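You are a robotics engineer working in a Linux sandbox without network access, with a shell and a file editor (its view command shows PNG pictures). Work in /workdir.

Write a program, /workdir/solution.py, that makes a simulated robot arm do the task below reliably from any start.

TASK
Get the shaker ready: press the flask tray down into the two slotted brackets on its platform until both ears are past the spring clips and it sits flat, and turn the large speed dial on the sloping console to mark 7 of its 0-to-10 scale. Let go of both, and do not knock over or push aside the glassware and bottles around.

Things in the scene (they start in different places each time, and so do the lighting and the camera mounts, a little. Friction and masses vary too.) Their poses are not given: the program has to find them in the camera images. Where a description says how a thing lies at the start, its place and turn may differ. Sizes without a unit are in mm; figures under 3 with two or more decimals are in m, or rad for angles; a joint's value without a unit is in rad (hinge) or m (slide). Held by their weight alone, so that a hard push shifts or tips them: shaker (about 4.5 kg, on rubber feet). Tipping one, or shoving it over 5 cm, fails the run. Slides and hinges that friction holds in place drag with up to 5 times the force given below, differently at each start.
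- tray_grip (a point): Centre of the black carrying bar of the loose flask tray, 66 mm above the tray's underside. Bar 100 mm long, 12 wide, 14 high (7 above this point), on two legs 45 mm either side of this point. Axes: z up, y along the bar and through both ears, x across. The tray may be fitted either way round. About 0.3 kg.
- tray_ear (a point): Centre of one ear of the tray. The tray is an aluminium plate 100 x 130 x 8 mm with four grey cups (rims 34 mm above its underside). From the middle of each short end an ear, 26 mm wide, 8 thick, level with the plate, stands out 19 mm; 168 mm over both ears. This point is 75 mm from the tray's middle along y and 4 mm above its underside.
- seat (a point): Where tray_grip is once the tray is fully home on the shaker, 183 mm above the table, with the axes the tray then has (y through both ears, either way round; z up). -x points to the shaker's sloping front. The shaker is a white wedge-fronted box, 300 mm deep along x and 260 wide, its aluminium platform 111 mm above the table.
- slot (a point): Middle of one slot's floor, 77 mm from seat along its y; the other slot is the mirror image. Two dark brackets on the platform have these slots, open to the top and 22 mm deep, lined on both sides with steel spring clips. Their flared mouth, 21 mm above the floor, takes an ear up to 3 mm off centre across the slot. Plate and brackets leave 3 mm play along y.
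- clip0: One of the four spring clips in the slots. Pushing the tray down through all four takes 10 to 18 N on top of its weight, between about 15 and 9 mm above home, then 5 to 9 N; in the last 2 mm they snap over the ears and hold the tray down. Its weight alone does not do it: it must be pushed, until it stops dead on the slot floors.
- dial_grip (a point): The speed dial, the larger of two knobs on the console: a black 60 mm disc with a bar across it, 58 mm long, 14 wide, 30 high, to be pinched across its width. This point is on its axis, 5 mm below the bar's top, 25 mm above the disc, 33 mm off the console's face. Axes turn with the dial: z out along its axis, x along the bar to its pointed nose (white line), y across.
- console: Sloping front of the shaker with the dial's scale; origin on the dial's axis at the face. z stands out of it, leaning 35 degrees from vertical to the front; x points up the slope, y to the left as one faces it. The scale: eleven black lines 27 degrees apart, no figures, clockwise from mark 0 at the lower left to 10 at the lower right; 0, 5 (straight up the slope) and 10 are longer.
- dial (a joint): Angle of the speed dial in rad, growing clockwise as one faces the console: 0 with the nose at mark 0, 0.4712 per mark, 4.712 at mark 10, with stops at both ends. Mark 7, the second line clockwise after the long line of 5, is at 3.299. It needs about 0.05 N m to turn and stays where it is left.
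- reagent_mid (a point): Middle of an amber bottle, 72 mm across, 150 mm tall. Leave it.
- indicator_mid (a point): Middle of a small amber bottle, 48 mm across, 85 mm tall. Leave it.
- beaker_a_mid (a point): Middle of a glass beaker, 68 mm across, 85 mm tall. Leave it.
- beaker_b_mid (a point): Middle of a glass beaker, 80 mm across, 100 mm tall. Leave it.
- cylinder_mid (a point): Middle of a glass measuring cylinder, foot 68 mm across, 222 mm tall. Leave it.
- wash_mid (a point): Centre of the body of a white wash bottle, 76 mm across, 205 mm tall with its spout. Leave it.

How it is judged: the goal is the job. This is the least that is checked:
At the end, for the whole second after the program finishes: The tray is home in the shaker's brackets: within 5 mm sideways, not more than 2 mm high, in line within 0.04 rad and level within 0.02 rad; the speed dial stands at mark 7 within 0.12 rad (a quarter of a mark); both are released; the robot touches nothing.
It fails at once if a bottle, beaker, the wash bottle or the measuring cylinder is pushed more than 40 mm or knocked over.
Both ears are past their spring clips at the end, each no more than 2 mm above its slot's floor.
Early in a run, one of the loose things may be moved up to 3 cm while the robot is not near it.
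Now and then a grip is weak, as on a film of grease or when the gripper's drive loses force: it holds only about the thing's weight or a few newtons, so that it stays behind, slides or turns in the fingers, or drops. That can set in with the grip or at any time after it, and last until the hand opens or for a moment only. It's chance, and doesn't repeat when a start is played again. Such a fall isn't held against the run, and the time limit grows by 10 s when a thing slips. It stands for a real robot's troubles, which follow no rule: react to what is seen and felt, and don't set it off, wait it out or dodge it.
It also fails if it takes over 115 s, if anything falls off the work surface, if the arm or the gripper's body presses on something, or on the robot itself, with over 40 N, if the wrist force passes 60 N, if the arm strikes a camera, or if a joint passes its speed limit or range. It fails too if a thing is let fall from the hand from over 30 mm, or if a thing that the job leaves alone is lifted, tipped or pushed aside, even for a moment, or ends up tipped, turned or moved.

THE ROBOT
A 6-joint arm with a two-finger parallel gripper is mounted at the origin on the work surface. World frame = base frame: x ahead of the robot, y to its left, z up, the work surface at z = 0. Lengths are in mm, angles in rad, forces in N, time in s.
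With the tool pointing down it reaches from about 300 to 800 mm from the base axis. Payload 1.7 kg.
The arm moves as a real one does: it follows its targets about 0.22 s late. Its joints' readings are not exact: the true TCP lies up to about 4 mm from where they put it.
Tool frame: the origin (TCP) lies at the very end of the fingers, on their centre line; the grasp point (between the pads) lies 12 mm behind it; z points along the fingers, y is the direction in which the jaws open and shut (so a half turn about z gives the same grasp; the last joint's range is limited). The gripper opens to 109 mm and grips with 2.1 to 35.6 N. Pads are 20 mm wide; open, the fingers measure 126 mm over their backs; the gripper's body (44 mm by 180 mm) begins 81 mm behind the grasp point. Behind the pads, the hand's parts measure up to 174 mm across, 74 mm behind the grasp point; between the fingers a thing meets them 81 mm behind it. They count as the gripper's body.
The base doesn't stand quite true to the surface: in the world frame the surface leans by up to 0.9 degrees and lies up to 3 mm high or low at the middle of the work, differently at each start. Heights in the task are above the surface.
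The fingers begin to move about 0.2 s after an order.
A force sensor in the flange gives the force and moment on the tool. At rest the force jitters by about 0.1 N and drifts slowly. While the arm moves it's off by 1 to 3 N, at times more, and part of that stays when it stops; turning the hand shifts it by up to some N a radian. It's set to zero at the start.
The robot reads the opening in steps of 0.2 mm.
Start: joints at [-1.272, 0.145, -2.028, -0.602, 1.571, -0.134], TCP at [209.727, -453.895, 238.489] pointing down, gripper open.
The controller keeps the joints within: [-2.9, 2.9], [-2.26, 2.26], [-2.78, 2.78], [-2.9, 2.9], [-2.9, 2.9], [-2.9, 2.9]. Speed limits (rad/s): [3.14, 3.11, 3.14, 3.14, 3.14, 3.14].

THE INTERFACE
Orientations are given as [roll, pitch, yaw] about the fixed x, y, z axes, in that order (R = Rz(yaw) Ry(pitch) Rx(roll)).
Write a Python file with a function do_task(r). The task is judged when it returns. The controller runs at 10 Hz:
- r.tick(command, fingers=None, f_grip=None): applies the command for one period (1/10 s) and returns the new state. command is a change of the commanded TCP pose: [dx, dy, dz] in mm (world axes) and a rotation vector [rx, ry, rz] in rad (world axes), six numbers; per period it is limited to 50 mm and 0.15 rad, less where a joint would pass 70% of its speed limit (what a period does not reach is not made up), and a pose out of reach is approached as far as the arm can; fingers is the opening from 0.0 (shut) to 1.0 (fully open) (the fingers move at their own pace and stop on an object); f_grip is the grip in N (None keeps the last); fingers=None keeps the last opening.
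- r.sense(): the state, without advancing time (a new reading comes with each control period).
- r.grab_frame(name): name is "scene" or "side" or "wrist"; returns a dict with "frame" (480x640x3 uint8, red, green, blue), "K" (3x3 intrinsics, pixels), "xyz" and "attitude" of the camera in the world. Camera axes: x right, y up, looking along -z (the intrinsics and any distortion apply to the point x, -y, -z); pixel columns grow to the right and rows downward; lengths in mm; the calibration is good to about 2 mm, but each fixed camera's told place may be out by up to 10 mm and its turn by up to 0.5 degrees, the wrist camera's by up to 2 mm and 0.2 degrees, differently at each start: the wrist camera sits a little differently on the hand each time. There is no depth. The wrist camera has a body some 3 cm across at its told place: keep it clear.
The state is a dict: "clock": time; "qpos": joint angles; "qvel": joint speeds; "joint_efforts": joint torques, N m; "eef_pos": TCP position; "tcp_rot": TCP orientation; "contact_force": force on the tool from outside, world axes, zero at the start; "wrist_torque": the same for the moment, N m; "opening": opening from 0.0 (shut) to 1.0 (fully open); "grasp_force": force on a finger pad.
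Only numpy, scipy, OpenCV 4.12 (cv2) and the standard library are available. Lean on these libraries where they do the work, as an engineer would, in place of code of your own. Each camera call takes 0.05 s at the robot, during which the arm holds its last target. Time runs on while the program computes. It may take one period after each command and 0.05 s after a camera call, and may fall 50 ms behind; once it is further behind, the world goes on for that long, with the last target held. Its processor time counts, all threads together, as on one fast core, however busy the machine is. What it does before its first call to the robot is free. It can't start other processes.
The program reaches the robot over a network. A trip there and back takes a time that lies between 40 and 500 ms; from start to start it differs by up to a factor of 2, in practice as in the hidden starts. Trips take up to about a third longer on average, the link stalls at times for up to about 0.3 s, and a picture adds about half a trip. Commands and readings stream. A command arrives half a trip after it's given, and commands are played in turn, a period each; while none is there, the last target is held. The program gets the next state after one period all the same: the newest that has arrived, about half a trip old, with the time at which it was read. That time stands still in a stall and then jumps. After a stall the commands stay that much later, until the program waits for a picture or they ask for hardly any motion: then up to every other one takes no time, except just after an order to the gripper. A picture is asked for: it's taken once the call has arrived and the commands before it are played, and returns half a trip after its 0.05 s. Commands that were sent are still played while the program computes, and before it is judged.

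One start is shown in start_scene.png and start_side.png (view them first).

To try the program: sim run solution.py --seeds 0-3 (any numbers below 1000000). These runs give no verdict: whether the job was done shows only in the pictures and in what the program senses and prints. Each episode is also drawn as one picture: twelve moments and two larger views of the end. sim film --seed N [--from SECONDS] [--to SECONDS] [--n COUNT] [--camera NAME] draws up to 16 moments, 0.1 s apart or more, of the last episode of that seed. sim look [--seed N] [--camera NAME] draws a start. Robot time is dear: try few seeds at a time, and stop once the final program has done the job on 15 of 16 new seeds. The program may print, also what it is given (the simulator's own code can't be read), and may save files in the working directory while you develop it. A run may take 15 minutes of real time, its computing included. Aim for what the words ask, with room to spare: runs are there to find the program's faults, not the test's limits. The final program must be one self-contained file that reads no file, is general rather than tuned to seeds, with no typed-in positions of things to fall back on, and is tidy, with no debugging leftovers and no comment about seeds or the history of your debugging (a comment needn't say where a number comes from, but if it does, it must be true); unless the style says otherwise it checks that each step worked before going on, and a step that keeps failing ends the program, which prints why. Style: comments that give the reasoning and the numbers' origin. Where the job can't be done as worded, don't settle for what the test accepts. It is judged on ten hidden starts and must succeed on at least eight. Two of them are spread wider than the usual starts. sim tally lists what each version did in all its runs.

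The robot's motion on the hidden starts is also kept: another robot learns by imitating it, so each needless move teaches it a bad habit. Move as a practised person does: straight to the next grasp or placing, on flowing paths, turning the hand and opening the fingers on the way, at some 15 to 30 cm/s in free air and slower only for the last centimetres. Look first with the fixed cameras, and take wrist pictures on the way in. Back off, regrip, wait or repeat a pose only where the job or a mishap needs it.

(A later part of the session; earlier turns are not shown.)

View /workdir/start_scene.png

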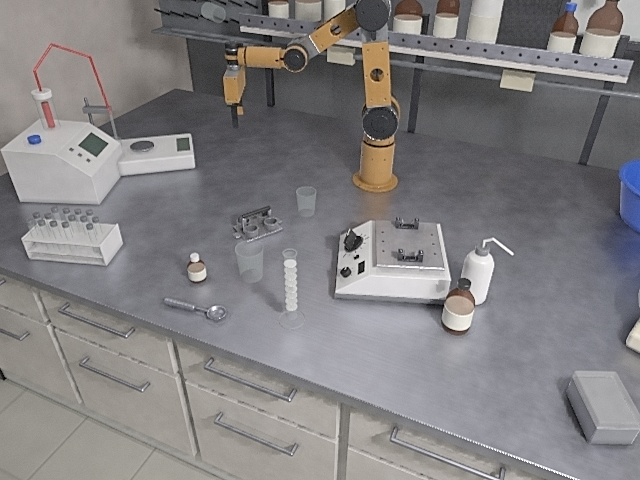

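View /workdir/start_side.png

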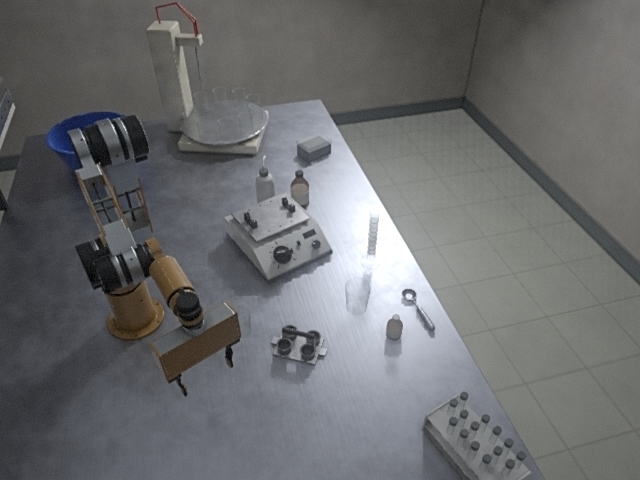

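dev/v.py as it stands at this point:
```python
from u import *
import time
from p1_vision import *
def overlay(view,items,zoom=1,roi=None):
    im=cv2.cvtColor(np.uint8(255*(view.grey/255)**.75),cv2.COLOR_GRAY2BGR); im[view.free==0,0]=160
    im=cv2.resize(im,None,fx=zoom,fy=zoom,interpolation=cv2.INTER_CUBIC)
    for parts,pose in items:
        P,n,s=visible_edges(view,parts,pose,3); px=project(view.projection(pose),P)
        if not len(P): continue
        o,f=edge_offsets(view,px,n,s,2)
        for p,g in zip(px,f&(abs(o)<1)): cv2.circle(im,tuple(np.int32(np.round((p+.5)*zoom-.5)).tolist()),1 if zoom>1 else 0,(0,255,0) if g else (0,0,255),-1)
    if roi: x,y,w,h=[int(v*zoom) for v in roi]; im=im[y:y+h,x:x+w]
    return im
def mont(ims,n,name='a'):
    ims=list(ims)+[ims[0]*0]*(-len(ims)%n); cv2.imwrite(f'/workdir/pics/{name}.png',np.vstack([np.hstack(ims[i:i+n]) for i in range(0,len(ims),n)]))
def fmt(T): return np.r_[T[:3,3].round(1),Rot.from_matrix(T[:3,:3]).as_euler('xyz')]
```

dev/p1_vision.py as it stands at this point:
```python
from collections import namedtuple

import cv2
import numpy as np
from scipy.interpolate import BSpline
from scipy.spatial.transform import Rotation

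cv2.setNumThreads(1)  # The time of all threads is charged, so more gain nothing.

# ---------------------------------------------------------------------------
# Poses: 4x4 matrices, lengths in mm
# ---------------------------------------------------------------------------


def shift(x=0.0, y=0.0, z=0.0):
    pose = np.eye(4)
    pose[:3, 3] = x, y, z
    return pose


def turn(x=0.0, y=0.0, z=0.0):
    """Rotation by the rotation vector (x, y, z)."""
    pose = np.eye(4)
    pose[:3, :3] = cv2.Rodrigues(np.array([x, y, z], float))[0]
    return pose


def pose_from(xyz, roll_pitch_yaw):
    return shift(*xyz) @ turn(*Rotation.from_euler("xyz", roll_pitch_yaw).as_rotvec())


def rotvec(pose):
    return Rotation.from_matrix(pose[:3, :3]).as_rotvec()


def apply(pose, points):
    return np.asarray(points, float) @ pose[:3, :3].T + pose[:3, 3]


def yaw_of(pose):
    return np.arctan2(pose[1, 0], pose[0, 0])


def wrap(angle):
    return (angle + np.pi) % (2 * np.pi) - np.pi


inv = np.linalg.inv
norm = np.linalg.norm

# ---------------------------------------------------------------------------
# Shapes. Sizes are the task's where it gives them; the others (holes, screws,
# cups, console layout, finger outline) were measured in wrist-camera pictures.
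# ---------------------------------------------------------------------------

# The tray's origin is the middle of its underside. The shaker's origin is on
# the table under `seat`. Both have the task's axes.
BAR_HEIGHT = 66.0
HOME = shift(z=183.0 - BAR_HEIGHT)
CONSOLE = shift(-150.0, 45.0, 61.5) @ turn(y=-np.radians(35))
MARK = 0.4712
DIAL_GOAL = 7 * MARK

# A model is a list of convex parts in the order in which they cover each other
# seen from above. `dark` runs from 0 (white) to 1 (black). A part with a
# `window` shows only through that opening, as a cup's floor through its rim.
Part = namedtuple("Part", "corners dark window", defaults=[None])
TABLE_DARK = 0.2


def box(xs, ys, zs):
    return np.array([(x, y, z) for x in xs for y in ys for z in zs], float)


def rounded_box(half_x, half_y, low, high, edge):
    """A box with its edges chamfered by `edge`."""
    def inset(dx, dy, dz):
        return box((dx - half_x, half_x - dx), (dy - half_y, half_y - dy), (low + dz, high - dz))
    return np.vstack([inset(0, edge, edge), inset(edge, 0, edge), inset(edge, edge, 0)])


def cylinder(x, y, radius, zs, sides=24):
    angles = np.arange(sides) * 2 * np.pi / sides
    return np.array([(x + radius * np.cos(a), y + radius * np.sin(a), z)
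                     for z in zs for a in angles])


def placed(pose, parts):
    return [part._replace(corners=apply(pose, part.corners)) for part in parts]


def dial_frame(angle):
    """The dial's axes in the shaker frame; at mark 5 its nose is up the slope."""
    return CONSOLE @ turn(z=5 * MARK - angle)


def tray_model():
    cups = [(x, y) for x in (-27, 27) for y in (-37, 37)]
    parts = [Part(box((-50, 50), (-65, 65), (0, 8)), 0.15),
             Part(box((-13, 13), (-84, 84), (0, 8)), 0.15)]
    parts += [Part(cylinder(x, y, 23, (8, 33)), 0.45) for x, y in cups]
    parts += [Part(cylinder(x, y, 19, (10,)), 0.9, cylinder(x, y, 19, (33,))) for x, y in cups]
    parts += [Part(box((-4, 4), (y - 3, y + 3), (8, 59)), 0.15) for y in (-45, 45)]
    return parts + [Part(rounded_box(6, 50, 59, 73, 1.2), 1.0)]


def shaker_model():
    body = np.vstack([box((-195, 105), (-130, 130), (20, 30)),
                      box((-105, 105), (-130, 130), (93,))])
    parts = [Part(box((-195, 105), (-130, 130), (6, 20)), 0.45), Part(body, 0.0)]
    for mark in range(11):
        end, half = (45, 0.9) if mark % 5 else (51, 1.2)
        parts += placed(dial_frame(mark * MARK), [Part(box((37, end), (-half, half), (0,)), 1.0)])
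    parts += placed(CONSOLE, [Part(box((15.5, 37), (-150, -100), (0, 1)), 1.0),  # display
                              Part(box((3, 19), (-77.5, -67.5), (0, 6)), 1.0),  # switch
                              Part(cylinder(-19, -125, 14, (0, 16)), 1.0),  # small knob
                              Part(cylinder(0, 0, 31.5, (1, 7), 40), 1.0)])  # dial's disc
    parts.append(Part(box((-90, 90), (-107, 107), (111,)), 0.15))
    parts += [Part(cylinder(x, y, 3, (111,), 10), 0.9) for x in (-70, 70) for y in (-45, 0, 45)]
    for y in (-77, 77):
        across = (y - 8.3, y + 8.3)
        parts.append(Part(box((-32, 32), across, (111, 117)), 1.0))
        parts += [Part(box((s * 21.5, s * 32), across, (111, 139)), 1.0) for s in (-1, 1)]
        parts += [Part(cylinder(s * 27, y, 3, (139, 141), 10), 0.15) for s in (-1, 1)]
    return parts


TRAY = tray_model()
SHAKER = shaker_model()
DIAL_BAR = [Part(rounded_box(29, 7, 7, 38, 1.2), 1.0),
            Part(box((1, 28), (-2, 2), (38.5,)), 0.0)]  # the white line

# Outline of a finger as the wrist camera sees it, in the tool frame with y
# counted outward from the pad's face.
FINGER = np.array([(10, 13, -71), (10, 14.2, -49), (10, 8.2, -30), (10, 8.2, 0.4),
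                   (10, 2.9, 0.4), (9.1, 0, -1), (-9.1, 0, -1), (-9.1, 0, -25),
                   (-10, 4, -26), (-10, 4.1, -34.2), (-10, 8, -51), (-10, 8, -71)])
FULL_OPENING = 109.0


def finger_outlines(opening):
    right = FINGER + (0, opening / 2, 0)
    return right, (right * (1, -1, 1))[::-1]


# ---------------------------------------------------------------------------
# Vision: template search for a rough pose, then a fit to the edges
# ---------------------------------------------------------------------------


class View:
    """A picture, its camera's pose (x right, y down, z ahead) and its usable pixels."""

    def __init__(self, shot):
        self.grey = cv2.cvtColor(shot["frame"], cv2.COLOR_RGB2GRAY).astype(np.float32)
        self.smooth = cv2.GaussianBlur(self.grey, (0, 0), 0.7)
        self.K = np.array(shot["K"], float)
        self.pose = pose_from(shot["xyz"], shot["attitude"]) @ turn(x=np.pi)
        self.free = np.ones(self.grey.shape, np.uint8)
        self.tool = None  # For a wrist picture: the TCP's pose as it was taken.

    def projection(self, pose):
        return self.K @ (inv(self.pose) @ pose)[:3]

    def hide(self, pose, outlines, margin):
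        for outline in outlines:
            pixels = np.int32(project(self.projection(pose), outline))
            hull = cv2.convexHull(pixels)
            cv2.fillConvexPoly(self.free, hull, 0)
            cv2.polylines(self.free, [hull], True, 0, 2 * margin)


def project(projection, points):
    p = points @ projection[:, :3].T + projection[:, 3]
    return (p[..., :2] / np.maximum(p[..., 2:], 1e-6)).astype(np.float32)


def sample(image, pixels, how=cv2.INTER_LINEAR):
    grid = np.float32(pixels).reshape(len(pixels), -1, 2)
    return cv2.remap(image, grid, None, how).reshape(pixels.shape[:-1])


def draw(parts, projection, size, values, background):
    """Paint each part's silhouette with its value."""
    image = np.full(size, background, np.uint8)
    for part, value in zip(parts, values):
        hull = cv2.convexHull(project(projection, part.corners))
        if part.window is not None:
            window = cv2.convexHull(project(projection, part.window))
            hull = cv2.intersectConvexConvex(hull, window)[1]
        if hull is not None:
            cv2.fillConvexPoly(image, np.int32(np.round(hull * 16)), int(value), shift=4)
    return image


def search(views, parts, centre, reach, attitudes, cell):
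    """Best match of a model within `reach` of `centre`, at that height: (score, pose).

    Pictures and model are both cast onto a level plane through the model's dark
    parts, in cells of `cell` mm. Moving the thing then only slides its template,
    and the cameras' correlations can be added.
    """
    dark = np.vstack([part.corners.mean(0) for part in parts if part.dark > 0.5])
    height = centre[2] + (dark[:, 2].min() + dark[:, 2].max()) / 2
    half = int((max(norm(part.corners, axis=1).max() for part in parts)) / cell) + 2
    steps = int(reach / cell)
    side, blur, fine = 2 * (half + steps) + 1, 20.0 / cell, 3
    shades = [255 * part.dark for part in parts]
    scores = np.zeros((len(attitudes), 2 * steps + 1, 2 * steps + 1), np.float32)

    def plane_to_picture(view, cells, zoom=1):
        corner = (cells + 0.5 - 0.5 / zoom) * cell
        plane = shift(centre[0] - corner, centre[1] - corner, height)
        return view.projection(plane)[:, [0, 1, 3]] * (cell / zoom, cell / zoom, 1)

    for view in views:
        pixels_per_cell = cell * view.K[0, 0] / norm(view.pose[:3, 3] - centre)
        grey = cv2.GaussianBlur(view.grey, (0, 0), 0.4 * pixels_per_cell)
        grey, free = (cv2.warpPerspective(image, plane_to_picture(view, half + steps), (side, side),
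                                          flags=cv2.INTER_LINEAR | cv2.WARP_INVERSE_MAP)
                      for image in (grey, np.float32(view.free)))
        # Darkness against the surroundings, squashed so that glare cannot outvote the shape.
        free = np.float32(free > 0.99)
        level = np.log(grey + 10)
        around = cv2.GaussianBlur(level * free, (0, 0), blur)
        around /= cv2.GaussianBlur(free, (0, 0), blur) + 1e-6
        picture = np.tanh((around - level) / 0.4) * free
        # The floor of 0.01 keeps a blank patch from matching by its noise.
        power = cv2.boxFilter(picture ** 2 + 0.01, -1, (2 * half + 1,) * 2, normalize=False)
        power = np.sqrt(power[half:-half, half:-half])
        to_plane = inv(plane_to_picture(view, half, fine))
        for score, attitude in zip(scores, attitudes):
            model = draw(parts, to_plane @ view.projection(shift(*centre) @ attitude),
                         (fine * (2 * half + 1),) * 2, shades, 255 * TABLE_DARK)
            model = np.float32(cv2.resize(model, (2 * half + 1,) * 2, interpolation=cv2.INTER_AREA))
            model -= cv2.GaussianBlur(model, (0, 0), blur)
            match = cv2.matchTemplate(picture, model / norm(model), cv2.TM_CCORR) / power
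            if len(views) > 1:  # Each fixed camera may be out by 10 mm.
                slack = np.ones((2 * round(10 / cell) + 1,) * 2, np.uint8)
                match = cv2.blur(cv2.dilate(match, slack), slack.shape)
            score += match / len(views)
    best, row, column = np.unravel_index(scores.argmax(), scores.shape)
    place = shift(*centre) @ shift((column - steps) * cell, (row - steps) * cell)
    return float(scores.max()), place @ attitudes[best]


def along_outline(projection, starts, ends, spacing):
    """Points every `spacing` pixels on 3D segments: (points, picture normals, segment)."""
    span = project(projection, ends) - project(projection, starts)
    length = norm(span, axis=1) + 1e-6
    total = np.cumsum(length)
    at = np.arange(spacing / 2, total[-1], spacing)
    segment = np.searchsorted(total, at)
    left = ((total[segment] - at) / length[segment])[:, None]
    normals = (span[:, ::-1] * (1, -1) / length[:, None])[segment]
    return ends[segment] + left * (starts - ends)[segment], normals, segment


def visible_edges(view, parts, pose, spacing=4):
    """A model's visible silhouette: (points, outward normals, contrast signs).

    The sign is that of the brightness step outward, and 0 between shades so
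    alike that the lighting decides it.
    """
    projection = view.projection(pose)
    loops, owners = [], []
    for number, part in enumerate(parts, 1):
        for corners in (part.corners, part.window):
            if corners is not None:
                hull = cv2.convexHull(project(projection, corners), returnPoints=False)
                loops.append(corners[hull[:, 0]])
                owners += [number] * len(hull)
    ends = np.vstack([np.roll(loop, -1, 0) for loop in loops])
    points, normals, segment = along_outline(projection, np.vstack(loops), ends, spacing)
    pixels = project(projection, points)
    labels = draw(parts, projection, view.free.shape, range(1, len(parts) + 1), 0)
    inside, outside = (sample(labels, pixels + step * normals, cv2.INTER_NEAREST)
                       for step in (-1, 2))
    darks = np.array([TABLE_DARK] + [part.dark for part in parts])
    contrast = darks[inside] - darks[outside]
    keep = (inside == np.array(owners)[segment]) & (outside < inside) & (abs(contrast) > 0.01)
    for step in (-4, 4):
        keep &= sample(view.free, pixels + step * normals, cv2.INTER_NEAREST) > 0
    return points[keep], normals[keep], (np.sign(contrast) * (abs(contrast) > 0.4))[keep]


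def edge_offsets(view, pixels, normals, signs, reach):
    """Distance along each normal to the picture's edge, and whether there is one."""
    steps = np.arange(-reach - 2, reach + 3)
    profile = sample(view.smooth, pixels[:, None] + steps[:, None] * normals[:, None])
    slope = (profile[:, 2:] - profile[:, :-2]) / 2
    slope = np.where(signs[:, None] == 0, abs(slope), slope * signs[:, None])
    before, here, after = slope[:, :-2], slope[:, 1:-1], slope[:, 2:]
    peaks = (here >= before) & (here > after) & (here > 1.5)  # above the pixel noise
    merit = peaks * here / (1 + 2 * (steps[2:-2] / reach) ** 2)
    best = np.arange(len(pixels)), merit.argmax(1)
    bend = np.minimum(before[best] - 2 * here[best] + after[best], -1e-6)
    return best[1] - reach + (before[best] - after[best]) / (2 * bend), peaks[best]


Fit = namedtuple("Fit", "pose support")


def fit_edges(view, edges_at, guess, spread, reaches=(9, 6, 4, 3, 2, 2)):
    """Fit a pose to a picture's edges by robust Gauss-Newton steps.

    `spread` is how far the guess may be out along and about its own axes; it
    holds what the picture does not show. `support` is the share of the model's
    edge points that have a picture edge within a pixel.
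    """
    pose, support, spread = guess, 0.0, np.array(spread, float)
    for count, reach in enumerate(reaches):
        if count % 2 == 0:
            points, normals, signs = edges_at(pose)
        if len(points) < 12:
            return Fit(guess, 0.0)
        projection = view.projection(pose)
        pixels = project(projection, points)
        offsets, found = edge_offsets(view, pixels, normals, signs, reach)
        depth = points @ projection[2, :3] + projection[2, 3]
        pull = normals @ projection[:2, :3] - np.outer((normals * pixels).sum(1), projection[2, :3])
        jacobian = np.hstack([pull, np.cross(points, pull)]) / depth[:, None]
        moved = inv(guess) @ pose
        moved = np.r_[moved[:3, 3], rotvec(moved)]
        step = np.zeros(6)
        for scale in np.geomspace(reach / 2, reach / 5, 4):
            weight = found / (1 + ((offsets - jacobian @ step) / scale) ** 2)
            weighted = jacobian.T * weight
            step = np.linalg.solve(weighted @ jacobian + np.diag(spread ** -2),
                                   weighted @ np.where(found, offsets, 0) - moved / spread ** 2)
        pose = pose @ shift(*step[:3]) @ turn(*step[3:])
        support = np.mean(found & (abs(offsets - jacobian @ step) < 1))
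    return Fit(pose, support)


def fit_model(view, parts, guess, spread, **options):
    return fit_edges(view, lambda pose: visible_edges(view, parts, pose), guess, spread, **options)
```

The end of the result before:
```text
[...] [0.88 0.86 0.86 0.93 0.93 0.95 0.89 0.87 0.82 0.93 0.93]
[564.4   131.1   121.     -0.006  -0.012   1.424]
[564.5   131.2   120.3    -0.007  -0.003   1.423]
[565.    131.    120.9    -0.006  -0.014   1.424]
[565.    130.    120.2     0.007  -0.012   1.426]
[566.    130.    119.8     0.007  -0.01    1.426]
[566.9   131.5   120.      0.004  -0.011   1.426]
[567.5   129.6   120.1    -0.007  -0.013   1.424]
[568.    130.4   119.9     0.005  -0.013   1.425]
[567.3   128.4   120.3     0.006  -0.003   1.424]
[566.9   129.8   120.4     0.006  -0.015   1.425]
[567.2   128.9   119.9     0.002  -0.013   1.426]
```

```bash
cd /workdir/dev; python3 - <<'E'
s=open('p1_vision.py').read()
for a,b in [("shift(-150.0, 45.0, 61.5)","shift(-150.7, 45.0, 61.2)"),
("for x in (-27, 27) for y in (-37, 37)","for x in (-26.1, 26.1) for y in (-36.2, 36.2)"),
("    parts += [Part(cylinder(x, y, 23, (8, 33)), 0.45) for x, y in cups]\n","    parts += [Part(cylinder(x, y, 21.3, (8, 33)), 0.45) for x, y in cups]\n    parts += [Part(cylinder(x, y, 23.7, (34,)), 0.45) for x, y in cups]\n"),
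("Part(cylinder(x, y, 19, (10,)), 0.9, cylinder(x, y, 19, (33,))) for x, y in cups]","Part(cylinder(x, y, 18.8, (12.5,)), 0.9, cylinder(x, y, 18.5, (33,)))\n              for x, y in cups]"),
("rounded_box(6, 50, 59, 73, 1.2)","rounded_box(5.5, 49.8, 59, 73, 2)"),
("(20, 30)","(20, 31.3)"),("(93,)","(92.8,)"),("(45, 0.9) if mark % 5 else (51, 1.2)","(45, 1.1) if mark % 5 else (52, 1.4)"),("(37, end), (-half, half), (0,)","(37.2, end), (-half, half), (0.3,)"),
("(15.5, 37), (-150, -100), (0, 1)","(16.4, 37.9), (-150, -100.5), (0, 0.7)"),("(3, 19), (-77.5, -67.5), (0, 6)","(4.3, 19.6), (-77, -67.6), (0, 4.4)"),("-19, -125, 14, (0, 16)","-18, -125.3, 14.1, (0, 15)"),("31.5, (1, 7)","32.8, (0, 2)"),
("(-90, 90), (-107, 107), (111,)","(-89.2, 89.2), (-106.7, 106.7), (110.3,)"),("cylinder(x, y, 3, (111,)","cylinder(x, y, 3.3, (111,)"),("y - 8.3, y + 8.3","y - 8.5, y + 8.5"),("(-32, 32)","(-32.4, 32.4)"),("s * 21.5, s * 32","s * 21.8, s * 32.4"),
("rounded_box(29, 7, 7, 38, 1.2)","rounded_box(28.8, 6.6, 7, 38, 2.9)"),("(1, 28), (-2, 2), (38.5,)","(1.7, 28.2), (-2.35, 2.35), (37.9,)")]:
    assert a in s,a; s=s.replace(a,b)
s+='''

def mount_error(view, opening):
    """Where the wrist camera really sits, from the fingers' outline: a shift in the tool frame."""
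    def edges_at(pose):
        right, left = finger_outlines(opening)
        starts, ends = np.vstack([right[1:-2], left[1:-2]]), np.vstack([right[2:-1], left[2:-1]])
        points, normals, _ = along_outline(view.projection(pose), starts, ends, 2)
        return points, normals, np.zeros(len(points))

    fit = fit_edges(view, edges_at, view.tool, (3, 3, 1, 1e-5, 1e-5, 1e-5), (16, 12, 8, 4, 3, 2))
    return Fit(inv(fit.pose) @ view.tool, fit.support)


def yaws(around, span, count):
    return [turn(z=around + angle) for angle in np.linspace(-span, span, count)]


def find_on_table(views, parts, span, count, cell):
    """Search all the table that the arm reaches, in tiles, as perspective changes across it."""
    tiles = [np.array([x, y, 0.0]) for x in (380, 680) for y in (-450, -150, 150, 450)]
    rough = [search(views, parts, tile, 160, yaws(0, span, count + 1)[1:], cell) for tile in tiles]
    rough.sort(key=lambda match: -match[0])
    return max((search(views, parts, pose[:3, 3], 30, yaws(yaw_of(pose), 0.25, 15), 3.5)
                for _, pose in rough[:3]), key=lambda match: match[0])


def rough_dial_angle(view, shaker):
    """The dial angle at which the white line stands out most from the bar: (angle, contrast)."""
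    angles = np.arange(-0.1, 10 * MARK + 0.1, 0.03)
    strips = box(np.linspace(5, 26, 8), (-5, 0, 5), (38,))
    pixels = np.array([project(view.projection(shaker @ dial_frame(a)), strips) for a in angles])
    left, line, right = np.log(sample(view.grey, pixels) + 10).reshape(len(angles), -1, 3).T
    contrast = (line - np.maximum(left, right)).mean(0)
    return angles[contrast.argmax()], contrast.max()
'''
open('p1_vision.py','w').write(s)
E
cat > t2.py <<'E'
from v import *
f=L('survey0')['frames'][0]
for s in range(12):
    f['frame']=cv2.imread(f'../data/w0_{s}.png')[...,::-1].copy(); v=View(f); v.tool=pose_from(f['s']['eef_pos'],f['s']['tcp_rot']); r=mount_error(v,109); print(s,r.pose[:3,3],round(r.support,2))
ims=[]
for s in range(24):
    d=L(f'start_{s}'); V=[View(d['side']),View(d['scene'])]; t=time.time()
    a,T=find_on_table(V,TRAY,np.pi/2,8,6); t1=time.time(); b,S=find_on_table(V,SHAKER,np.pi,30,10); t2=time.time()
    _,g=search(V[:1],SHAKER,S[:3,3],25,yaws(yaw_of(S),.05,5),3)
    r=fit_model(V[0],SHAKER,g,[10,10,3,.005,.005,.05],reaches=(3,2,2,2)); an,c=rough_dial_angle(V[0],r.pose)
    print(s,'%.2f'%a,fmt(T)[[0,1,5]],'%.2f'%b,fmt(S)[[0,1,5]],fmt(r.pose)[[0,1,5]],'%.2f dial %.2f %.2f  t %.2f %.2f'%(r.support,an,c,t1-t,t2-t1))
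    u=project(V[0].projection(r.pose),np.array([-150,45,60.])); ims.append(overlay(V[0],[(TRAY[-1:],T),(placed(dial_frame(an),[Part(box((50,70),(-4,4),(38,)),1)]),r.pose)],2,(u[0]-60,u[1]-70,150,220)))
mont(ims,6)
E
python3 t2.py
```

View /workdir/pics/a.png

```text
0 [3.125 0.16  1.21 ] 0.84
1 [2.869 2.158 0.716] 0.81
2 [ 3.581  0.657 -0.196] 0.79
3 [1.965 0.732 1.42 ] 0.84
4 [ 1.622  0.739 -1.05 ] 0.88
5 [ 0.696  0.486 -0.803] 0.83
6 [2.18  0.288 1.63 ] 0.78
7 [2.128 1.279 1.012] 0.84
8 [2.635 1.644 0.389] 0.77
9 [2.051 0.044 0.858] 0.82
10 [ 3.212  2.078 -0.466] 0.84
11 [ 3.671  0.315 -0.516] 0.83
0 0.46 [ 526.5 -290.5    0.5] 0.42 [554.    130.      1.395] [559.    136.2     1.411] 0.89 dial 1.40 0.49  t 0.21 0.77
1 0.38 [ 614.    -260.5      0.214] 0.48 [597.    233.5     2.059] [592.1   229.5     2.043] 0.65 dial 0.47 0.43  t 0.18 0.71
2 0.51 [ 590.    -248.5      1.357] 0.42 [580.    146.5     1.466] [581.    146.5     1.467] 0.87 dial 1.01 0.42  t 0.16 0.65
3 0.38 [ 460.5  -246.     -0.25] 0.42 [550.5   240.      1.814] [549.   230.9    1.81] 0.72 dial 0.35 0.49  t 0.16 0.68
4 0.36 [ 440.    -248.5      0.607] 0.38 [620.    136.5     1.466] [621.7   144.2     1.458] 0.85 dial 1.16 0.13  t 0.17 0.74
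5 0.35 [ 566.    -332.5     -0.286] 0.56 [473.5   177.      1.604] [475.1   192.3     1.598] 0.80 dial 0.20 0.61  t 0.16 0.77
6 0.42 [ 506.    -206.5     -0.857] 0.50 [476.5   260.      1.676] [479.5   276.      1.654] 0.78 dial 1.58 0.60  t 0.17 0.73
7 0.44 [ 563.5   -270.      -0.179] 0.46 [583.5   140.      1.568] [584.1   144.1     1.566] 0.86 dial 0.65 0.39  t 0.18 0.73
8 0.46 [ 412.5   -222.      -0.643] 0.45 [630.    143.      1.956] [621.6   132.8     1.945] 0.75 dial 1.55 0.33  t 0.18 0.73
9 0.46 [ 538.    -243.5     -0.393] 0.47 [420.    280.      1.956] [416.5   286.      1.942] 0.79 dial 1.31 0.25  t 0.16 0.75
10 0.39 [ 575.5   -216.       0.607] 0.38 [570.    146.5     1.502] [565.2   156.2     1.504] 0.76 dial 0.98 0.02  t 0.17 0.72
11 0.40 [ 464.    -429.5      0.964] 0.37 [509.5  283.5    1.43] [512.4   297.7     1.425] 0.81 dial 0.44 0.14  t 0.16 0.70
12 0.54 [ 525.5   -312.       0.964] 0.42 [569.5   270.      1.538] [561.9   273.7     1.537] 0.72 dial 0.71 0.55  t 0.17 0.73
13 0.46 [ 563.5   -393.5     -0.536] 0.56 [509.5   180.      1.573] [507.1   180.9     1.573] 0.90 dial 0.29 0.59  t 0.16 0.72
14 0.37 [ 590.    -366.      -0.536] 0.48 [440.    253.5     2.023] [438.1   244.7     2.009] 0.77 dial 1.22 0.22  t 0.16 0.74
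15 0.35 [ 784.5   -246.       0.357] 0.49 [560.   190.     1.43] [556.6   186.3     1.427] 0.79 dial 1.04 0.44  t 0.15 0.74
16 0.31 [ 602.    -252.       0.286] 0.49 [573.5   80.     1.64] [569.     69.7     1.649] 0.81 dial 1.13 0.34  t 0.16 0.72
17 0.41 [ 554.    -326.5     -0.286] 0.47 [550.     66.5     1.676] [542.6    65.6     1.658] 0.71 dial 0.50 0.41  t 0.17 0.70
18 0.35 [ 464.    -309.5     -0.464] 0.45 [583.5   163.5     1.466] [579.2   170.4     1.459] 0.92 dial 1.55 0.51  t 0.15 0.67
19 0.52 [ 629.5   -290.5      1.714] 0.44 [529.5   127.      1.466] [536.4   129.3     1.447] 0.93 dial 0.62 0.61  t 0.15 0.73
20 0.54 [ 496.5   -423.5      0.536] 0.49 [560.5    90.5     1.742] [558.2    86.2     1.777] 0.76 dial 0.86 0.35  t 0.15 0.71
21 0.39 [ 500.    -224.5      0.428] 0.42 [560.    180.      1.466] [560.3   176.7     1.451] 0.80 dial 1.22 0.33  t 0.15 0.68
22 0.45 [ 598.5   -279.5     -0.785] 0.58 [550.    220.      1.849] [552.3   221.5     1.852] 0.76 dial 0.86 0.45  t 0.16 0.63
23 0.49 [ 542.    -294.      -0.464] 0.45 [507.    334.5     1.466] [498.4   324.8     1.487] 0.87 dial 1.22 0.35  t 0.15 0.67
```

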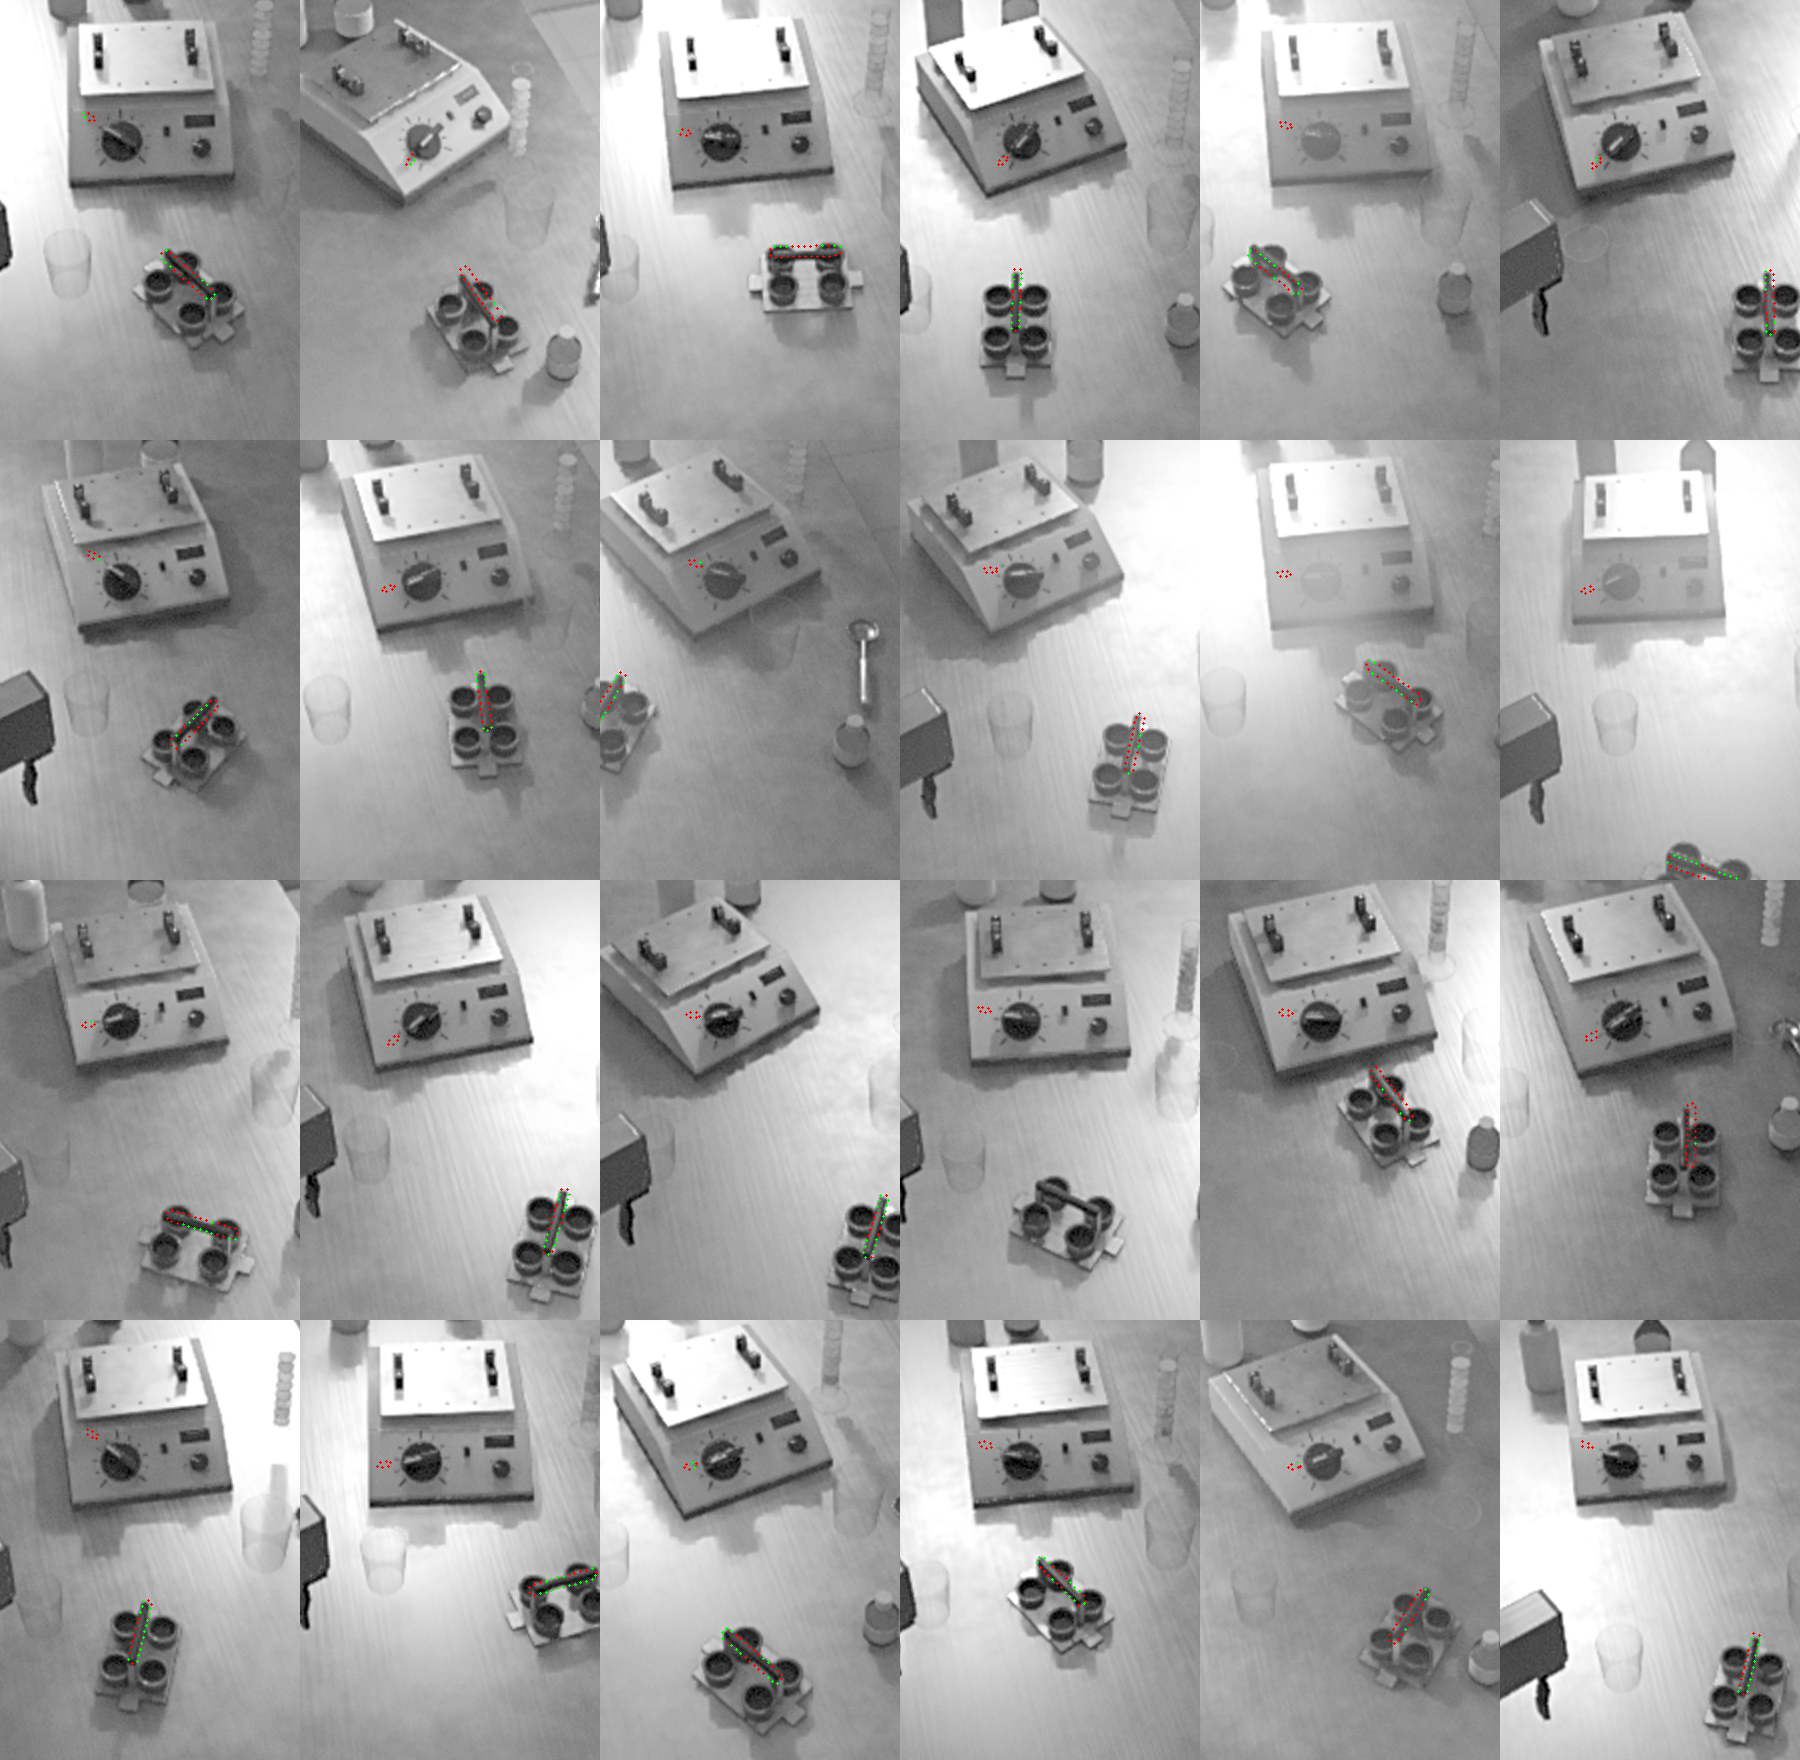

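```bash
cd /workdir/dev; cat > t3.py <<'E'
from v import *
import sys
from multiprocessing import Pool
src=open('p1_vision.py').read()
truth=[(526,-290),(614,-260),(590,-248),(460,-246),(440,-248),(566,-332),(506,-206),(563,-270),(412,-222),(538,-243),(575,-216),(464,-429),(525,-312),(563,-393),(590,-366),(520,-300),(602,-252),(554,-326),(464,-309),(629,-290),(496,-423),(500,-224),(598,-279),(542,-294)]
f=L('start_15')['side'];truth[15]=back(f,(180+207/1.6,140+352/1.6),66)[:2]
def ev(c):
    b,t,fl,cup,cell,cnt=c; g={}
    exec(src.replace('20.0 / cell',f'{b} / cell').replace('/ 0.4) * free',f'/ {t}) * free').replace('** 2 + 0.01',f'** 2 + {fl}').replace('0.45) for x, y in cups',f'{cup}) for x, y in cups'),g)
    R=[]
    for s in range(24):
        d=L(f'start_{s}'); V=[View(d['side']),View(d['scene'])]
        tiles = [np.array([x, y, 0.0]) for x in (380, 680) for y in (-450, -150, 150, 450)]
        r=[g['search'](V,g['TRAY'],t,160,yaws(0,np.pi/2,cnt+1)[1:],cell) for t in tiles]
        r2=[(np.mean([g['search']([v],g['TRAY'],p[:3,3],25,yaws(yaw_of(p),.25,7),3)[0] for v in V]),p) for _,p in r]
        row=[]
        for rr in (r,r2):
            tr=[a for a,p in rr if norm(p[:2,3]-truth[s])<30]+[0]; fa=[a for a,p in rr if norm(p[:2,3]-truth[s])>45]; row+=[max(tr)/max(fa)]
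        R.append(row)
    R=np.array(R); return c,np.sort(R[:,0])[[0,1,12]],np.sort(R[:,1])[[0,1,12]]
with Pool(4) as p:
    for r in p.imap(ev,[(b,t,.01,cup,5,12) for b in (20,12,7) for t in (.4,.2,.1) for cup in (.45,.3)]): print(*r)
E
python3 t3.py
```

```text
(20, 0.4, 0.01, 0.45, 5, 12) [0.973 1.13  1.35 ] [0.952 1.001 1.322]
(20, 0.4, 0.01, 0.3, 5, 12) [0.843 1.029 1.286] [0.802 0.932 1.233]
(20, 0.2, 0.01, 0.45, 5, 12) [0.936 0.998 1.333] [0.91  0.959 1.384]
(20, 0.2, 0.01, 0.3, 5, 12) [0.803 1.037 1.241] [0.812 0.93  1.254]
(20, 0.1, 0.01, 0.45, 5, 12) [0.872 0.918 1.233] [0.852 0.897 1.336]
(20, 0.1, 0.01, 0.3, 5, 12) [0.684 0.947 1.163] [0.847 0.891 1.206]
(12, 0.4, 0.01, 0.45, 5, 12) [0.938 0.962 1.274] [0.929 0.948 1.232]
(12, 0.4, 0.01, 0.3, 5, 12) [0.    0.806 1.216] [0.    0.818 1.182]
(12, 0.2, 0.01, 0.45, 5, 12) [0.926 0.948 1.251] [0.909 0.961 1.194]
(12, 0.2, 0.01, 0.3, 5, 12) [0.    0.839 1.156] [0.    0.843 1.153]
(12, 0.1, 0.01, 0.45, 5, 12) [0.887 0.945 1.155] [0.925 0.942 1.218]
(12, 0.1, 0.01, 0.3, 5, 12) [0.803 0.832 1.172] [0.858 0.862 1.138]
(7, 0.4, 0.01, 0.45, 5, 12) [0.    0.    1.078] [0.    0.    1.173]
(7, 0.4, 0.01, 0.3, 5, 12) [0.    0.    1.088] [0.    0.    1.113]
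(7, 0.2, 0.01, 0.45, 5, 12) [0.    0.    1.092] [0.    0.    1.132]
(7, 0.2, 0.01, 0.3, 5, 12) [0.    0.    1.037] [0.    0.    1.059]
(7, 0.1, 0.01, 0.45, 5, 12) [0.    0.    1.026] [0.    0.    1.101]
(7, 0.1, 0.01, 0.3, 5, 12) [0.    0.    0.959] [0.   0.   1.08]
<string>:194: RuntimeWarning: overflow encountered in multiply
<string>:194: RuntimeWarning: invalid value encountered in cast
<string>:194: RuntimeWarning: overflow encountered in multiply
<string>:194: RuntimeWarning: invalid value encountered in cast
<string>:194: RuntimeWarning: overflow encountered in multiply
<string>:194: RuntimeWarning: invalid value encountered in cast
<string>:194: RuntimeWarning: overflow encountered in multiply
<string>:194: RuntimeWarning: invalid value encountered in cast
<string>:194: RuntimeWarning: overflow encountered in multiply
<string>:194: RuntimeWarning: invalid value encountered in cast
<string>:194: RuntimeWarning: overflow encountered in multiply
<string>:194: RuntimeWarning: invalid value encountered in cast
<string>:194: RuntimeWarning: overflow encountered in multiply
<string>:194: RuntimeWarning: invalid value encountered in cast
<string>:194: RuntimeWarning: overflow encountered in multiply
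<string>:194: RuntimeWarning: invalid value encountered in cast
<string>:194: RuntimeWarning: overflow encountered in multiply
<string>:194: RuntimeWarning: invalid value encountered in cast
<string>:194: RuntimeWarning: overflow encountered in multiply
<string>:194: RuntimeWarning: invalid value encountered in cast
<string>:194: RuntimeWarning: overflow encountered in multiply
<string>:194: RuntimeWarning: invalid value encountered in cast
<string>:194: RuntimeWarning: overflow encountered in multiply
<string>:194: RuntimeWarning: invalid value encountered in cast
<string>:194: RuntimeWarning: overflow encountered in multiply
<string>:194: RuntimeWarning: invalid value encountered in cast
<string>:194: RuntimeWarning: overflow encountered in multiply
<string>:194: RuntimeWarning: invalid value encountered in cast
<string>:194: RuntimeWarning: overflow encountered in multiply
<string>:194: RuntimeWarning: invalid value encountered in cast
<string>:194: RuntimeWarning: overflow encountered in multiply
<string>:194: RuntimeWarning: invalid value encountered in cast
<string>:194: RuntimeWarning: overflow encountered in multiply
<string>:194: RuntimeWarning: invalid value encountered in cast
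<string>:194: RuntimeWarning: overflow encountered in multiply
<string>:194: RuntimeWarning: invalid value encountered in cast
```

```bash
cd /workdir/dev; python3 - <<'E'
s=open('p1_vision.py').read()
a=s.index('def draw(');b=s.index('def along_outline')
s=s[:a]+'''def draw(parts, projection, size, values, background):
    """Paint each part's silhouette with its value."""
    def paint(image, corners, value):
        hull = cv2.convexHull(np.int32(project(projection, corners) * 16))
        return cv2.fillConvexPoly(image, hull, int(value), shift=4)

    image = np.full(size, background, np.uint8)
    for part, value in zip(parts, values):
        if part.window is None:
            paint(image, part.corners, value)
        else:
            window = paint(np.zeros_like(image), part.window, 1)
            cv2.copyTo(paint(image.copy(), part.corners, value), window, image)
    return image


def features(level, free, cell):
    """Darkness and edge direction per cell, from log brightness at two pixels a cell.

    Both saturate, so that glare cannot outvote shape. Directions are doubled
    angles, which makes them blind to which side of an edge the light favours.
    """
    def shrink(image):
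        return cv2.resize(image, None, fx=0.5, fy=0.5, interpolation=cv2.INTER_AREA)

    def around(image):
        return cv2.blur(image, (2 * int(BL / cell) + 1,) * 2)

    gx, gy = (cv2.Sobel(level, -1, *order, scale=1 / 8) for order in ((1, 0), (0, 1)))
    weight = WE * cv2.erode(free, None) / (gx * gx + gy * gy + EPS ** 2)
    level, free = shrink(level), np.floor(shrink(free))
    darkness = np.tanh((around(level * free) / (around(free) + 1e-6) - level) / 0.4) * free
    return np.dstack([darkness, shrink((gx * gx - gy * gy) * weight), shrink(2 * gx * gy * weight)])


def search(views, parts, centre, reach, attitudes, cell):
    """Best match of a model within `reach` of `centre`, at that height: (score, pose).

    Pictures and model are both cast onto a level plane through the model's dark
    parts, in cells of `cell` mm. Moving the thing then only slides its template,
    and the cameras' correlations can be added.
    """
    dark = [part.corners[:, 2].mean() for part in parts if part.dark > 0.8]
    height = centre[2] + (min(dark) + max(dark)) / 2
    half = int(max(norm(part.corners, axis=1).max() for part in parts) / cell) + 2
    steps = int(reach / cell)
    shades = [255 * part.dark for part in parts]
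    scores = np.zeros((len(attitudes), 2 * steps + 1, 2 * steps + 1), np.float32)

    def plane_to_picture(view, cells):
        corner = (cells + 0.25) * cell
        plane = shift(centre[0] - corner, centre[1] - corner, height)
        return view.projection(plane)[:, [0, 1, 3]] * (cell / 2, cell / 2, 1)

    for view in views:
        pixels_per_cell = cell * view.K[0, 0] / norm(view.pose[:3, 3] - centre)
        grey = cv2.GaussianBlur(view.grey, (0, 0), 0.3 * pixels_per_cell)
        grey, free = (cv2.warpPerspective(image, plane_to_picture(view, half + steps),
                                          (4 * (half + steps) + 2,) * 2,
                                          flags=cv2.INTER_LINEAR | cv2.WARP_INVERSE_MAP)
                      for image in (grey, np.float32(view.free)))
        picture = features(np.log(grey + 10), np.float32(free > 0.99), cell)
        # The floor keeps a blank patch from matching by its noise.
        power = cv2.boxFilter((picture ** 2).sum(2) + FL, -1, (2 * half + 1,) * 2, normalize=False)
        power = np.sqrt(power[half:-half, half:-half])
        to_plane = inv(plane_to_picture(view, half))
        for score, attitude in zip(scores, attitudes):
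            model = draw(parts, to_plane @ view.projection(shift(*centre) @ attitude),
                         (4 * half + 2,) * 2, shades, 255 * TABLE_DARK)
            model = cv2.GaussianBlur(np.float32(model) / -255, (0, 0), 0.8)
            model = features(model, np.ones_like(model), cell)
            match = cv2.matchTemplate(picture, model / norm(model), cv2.TM_CCORR) / power
            if len(views) > 1:  # Each fixed camera may be out by 10 mm.
                slack = np.ones((2 * round(10 / cell) + 1,) * 2, np.uint8)
                match = cv2.blur(cv2.dilate(match, slack), (3, 3))
            score += match / len(views)
    best, row, column = np.unravel_index(scores.argmax(), scores.shape)
    place = shift(*centre) @ shift((column - steps) * cell, (row - steps) * cell)
    return float(scores.max()), place @ attitudes[best]


'''+s[b:]
open('p1_vision.py','w').write(s)
t=open('t3.py').read()
a=t.index('    b,t,fl,cup');b=t.index('    R=[]')
t=t[:a]+'''    b,we,eps,fl,cup,cell,cnt=c; g=dict(BL=b,WE=we,EPS=eps,FL=fl)
    exec(src.replace('0.45) for x, y in cups',f'{cup}) for x, y in cups'),g)
'''+t[b:t.index('    for r in p.imap')]+"    for r in p.imap(ev,[(35,we,eps,.03,cup,5,12) for we in (.5,1,2) for eps in (.03,.07) for cup in (.45,.6)]): print(*r)\n"
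open('t3.py','w').write(t)
E
time python3 t3.py
```

```text
(35, 0.5, 0.03, 0.03, 0.45, 5, 12) [1.121 1.226 1.52 ] [1.131 1.162 1.491]
(35, 0.5, 0.03, 0.03, 0.6, 5, 12) [1.233 1.295 1.51 ] [1.213 1.242 1.482]
(35, 0.5, 0.07, 0.03, 0.45, 5, 12) [1.051 1.122 1.441] [1.016 1.08  1.385]
(35, 0.5, 0.07, 0.03, 0.6, 5, 12) [1.157 1.166 1.408] [1.14  1.148 1.427]
(35, 1, 0.03, 0.03, 0.45, 5, 12) [1.411 1.498 1.774] [1.369 1.473 1.763]
(35, 1, 0.03, 0.03, 0.6, 5, 12) [1.48  1.489 1.807] [1.334 1.488 1.809]
(35, 1, 0.07, 0.03, 0.45, 5, 12) [1.229 1.332 1.638] [1.235 1.249 1.468]
(35, 1, 0.07, 0.03, 0.6, 5, 12) [1.35  1.364 1.575] [1.198 1.355 1.597]
(35, 2, 0.03, 0.03, 0.45, 5, 12) [1.289 1.396 1.771] [1.363 1.606 1.953]
(35, 2, 0.03, 0.03, 0.6, 5, 12) [1.306 1.391 1.781] [1.409 1.639 1.973]
(35, 2, 0.07, 0.03, 0.45, 5, 12) [1.439 1.471 1.853] [1.403 1.408 1.749]
(35, 2, 0.07, 0.03, 0.6, 5, 12) [1.48  1.518 1.835] [1.526 1.592 1.87 ]

real	0m57.277s
user	3m44.480s
sys	0m0.832s
```

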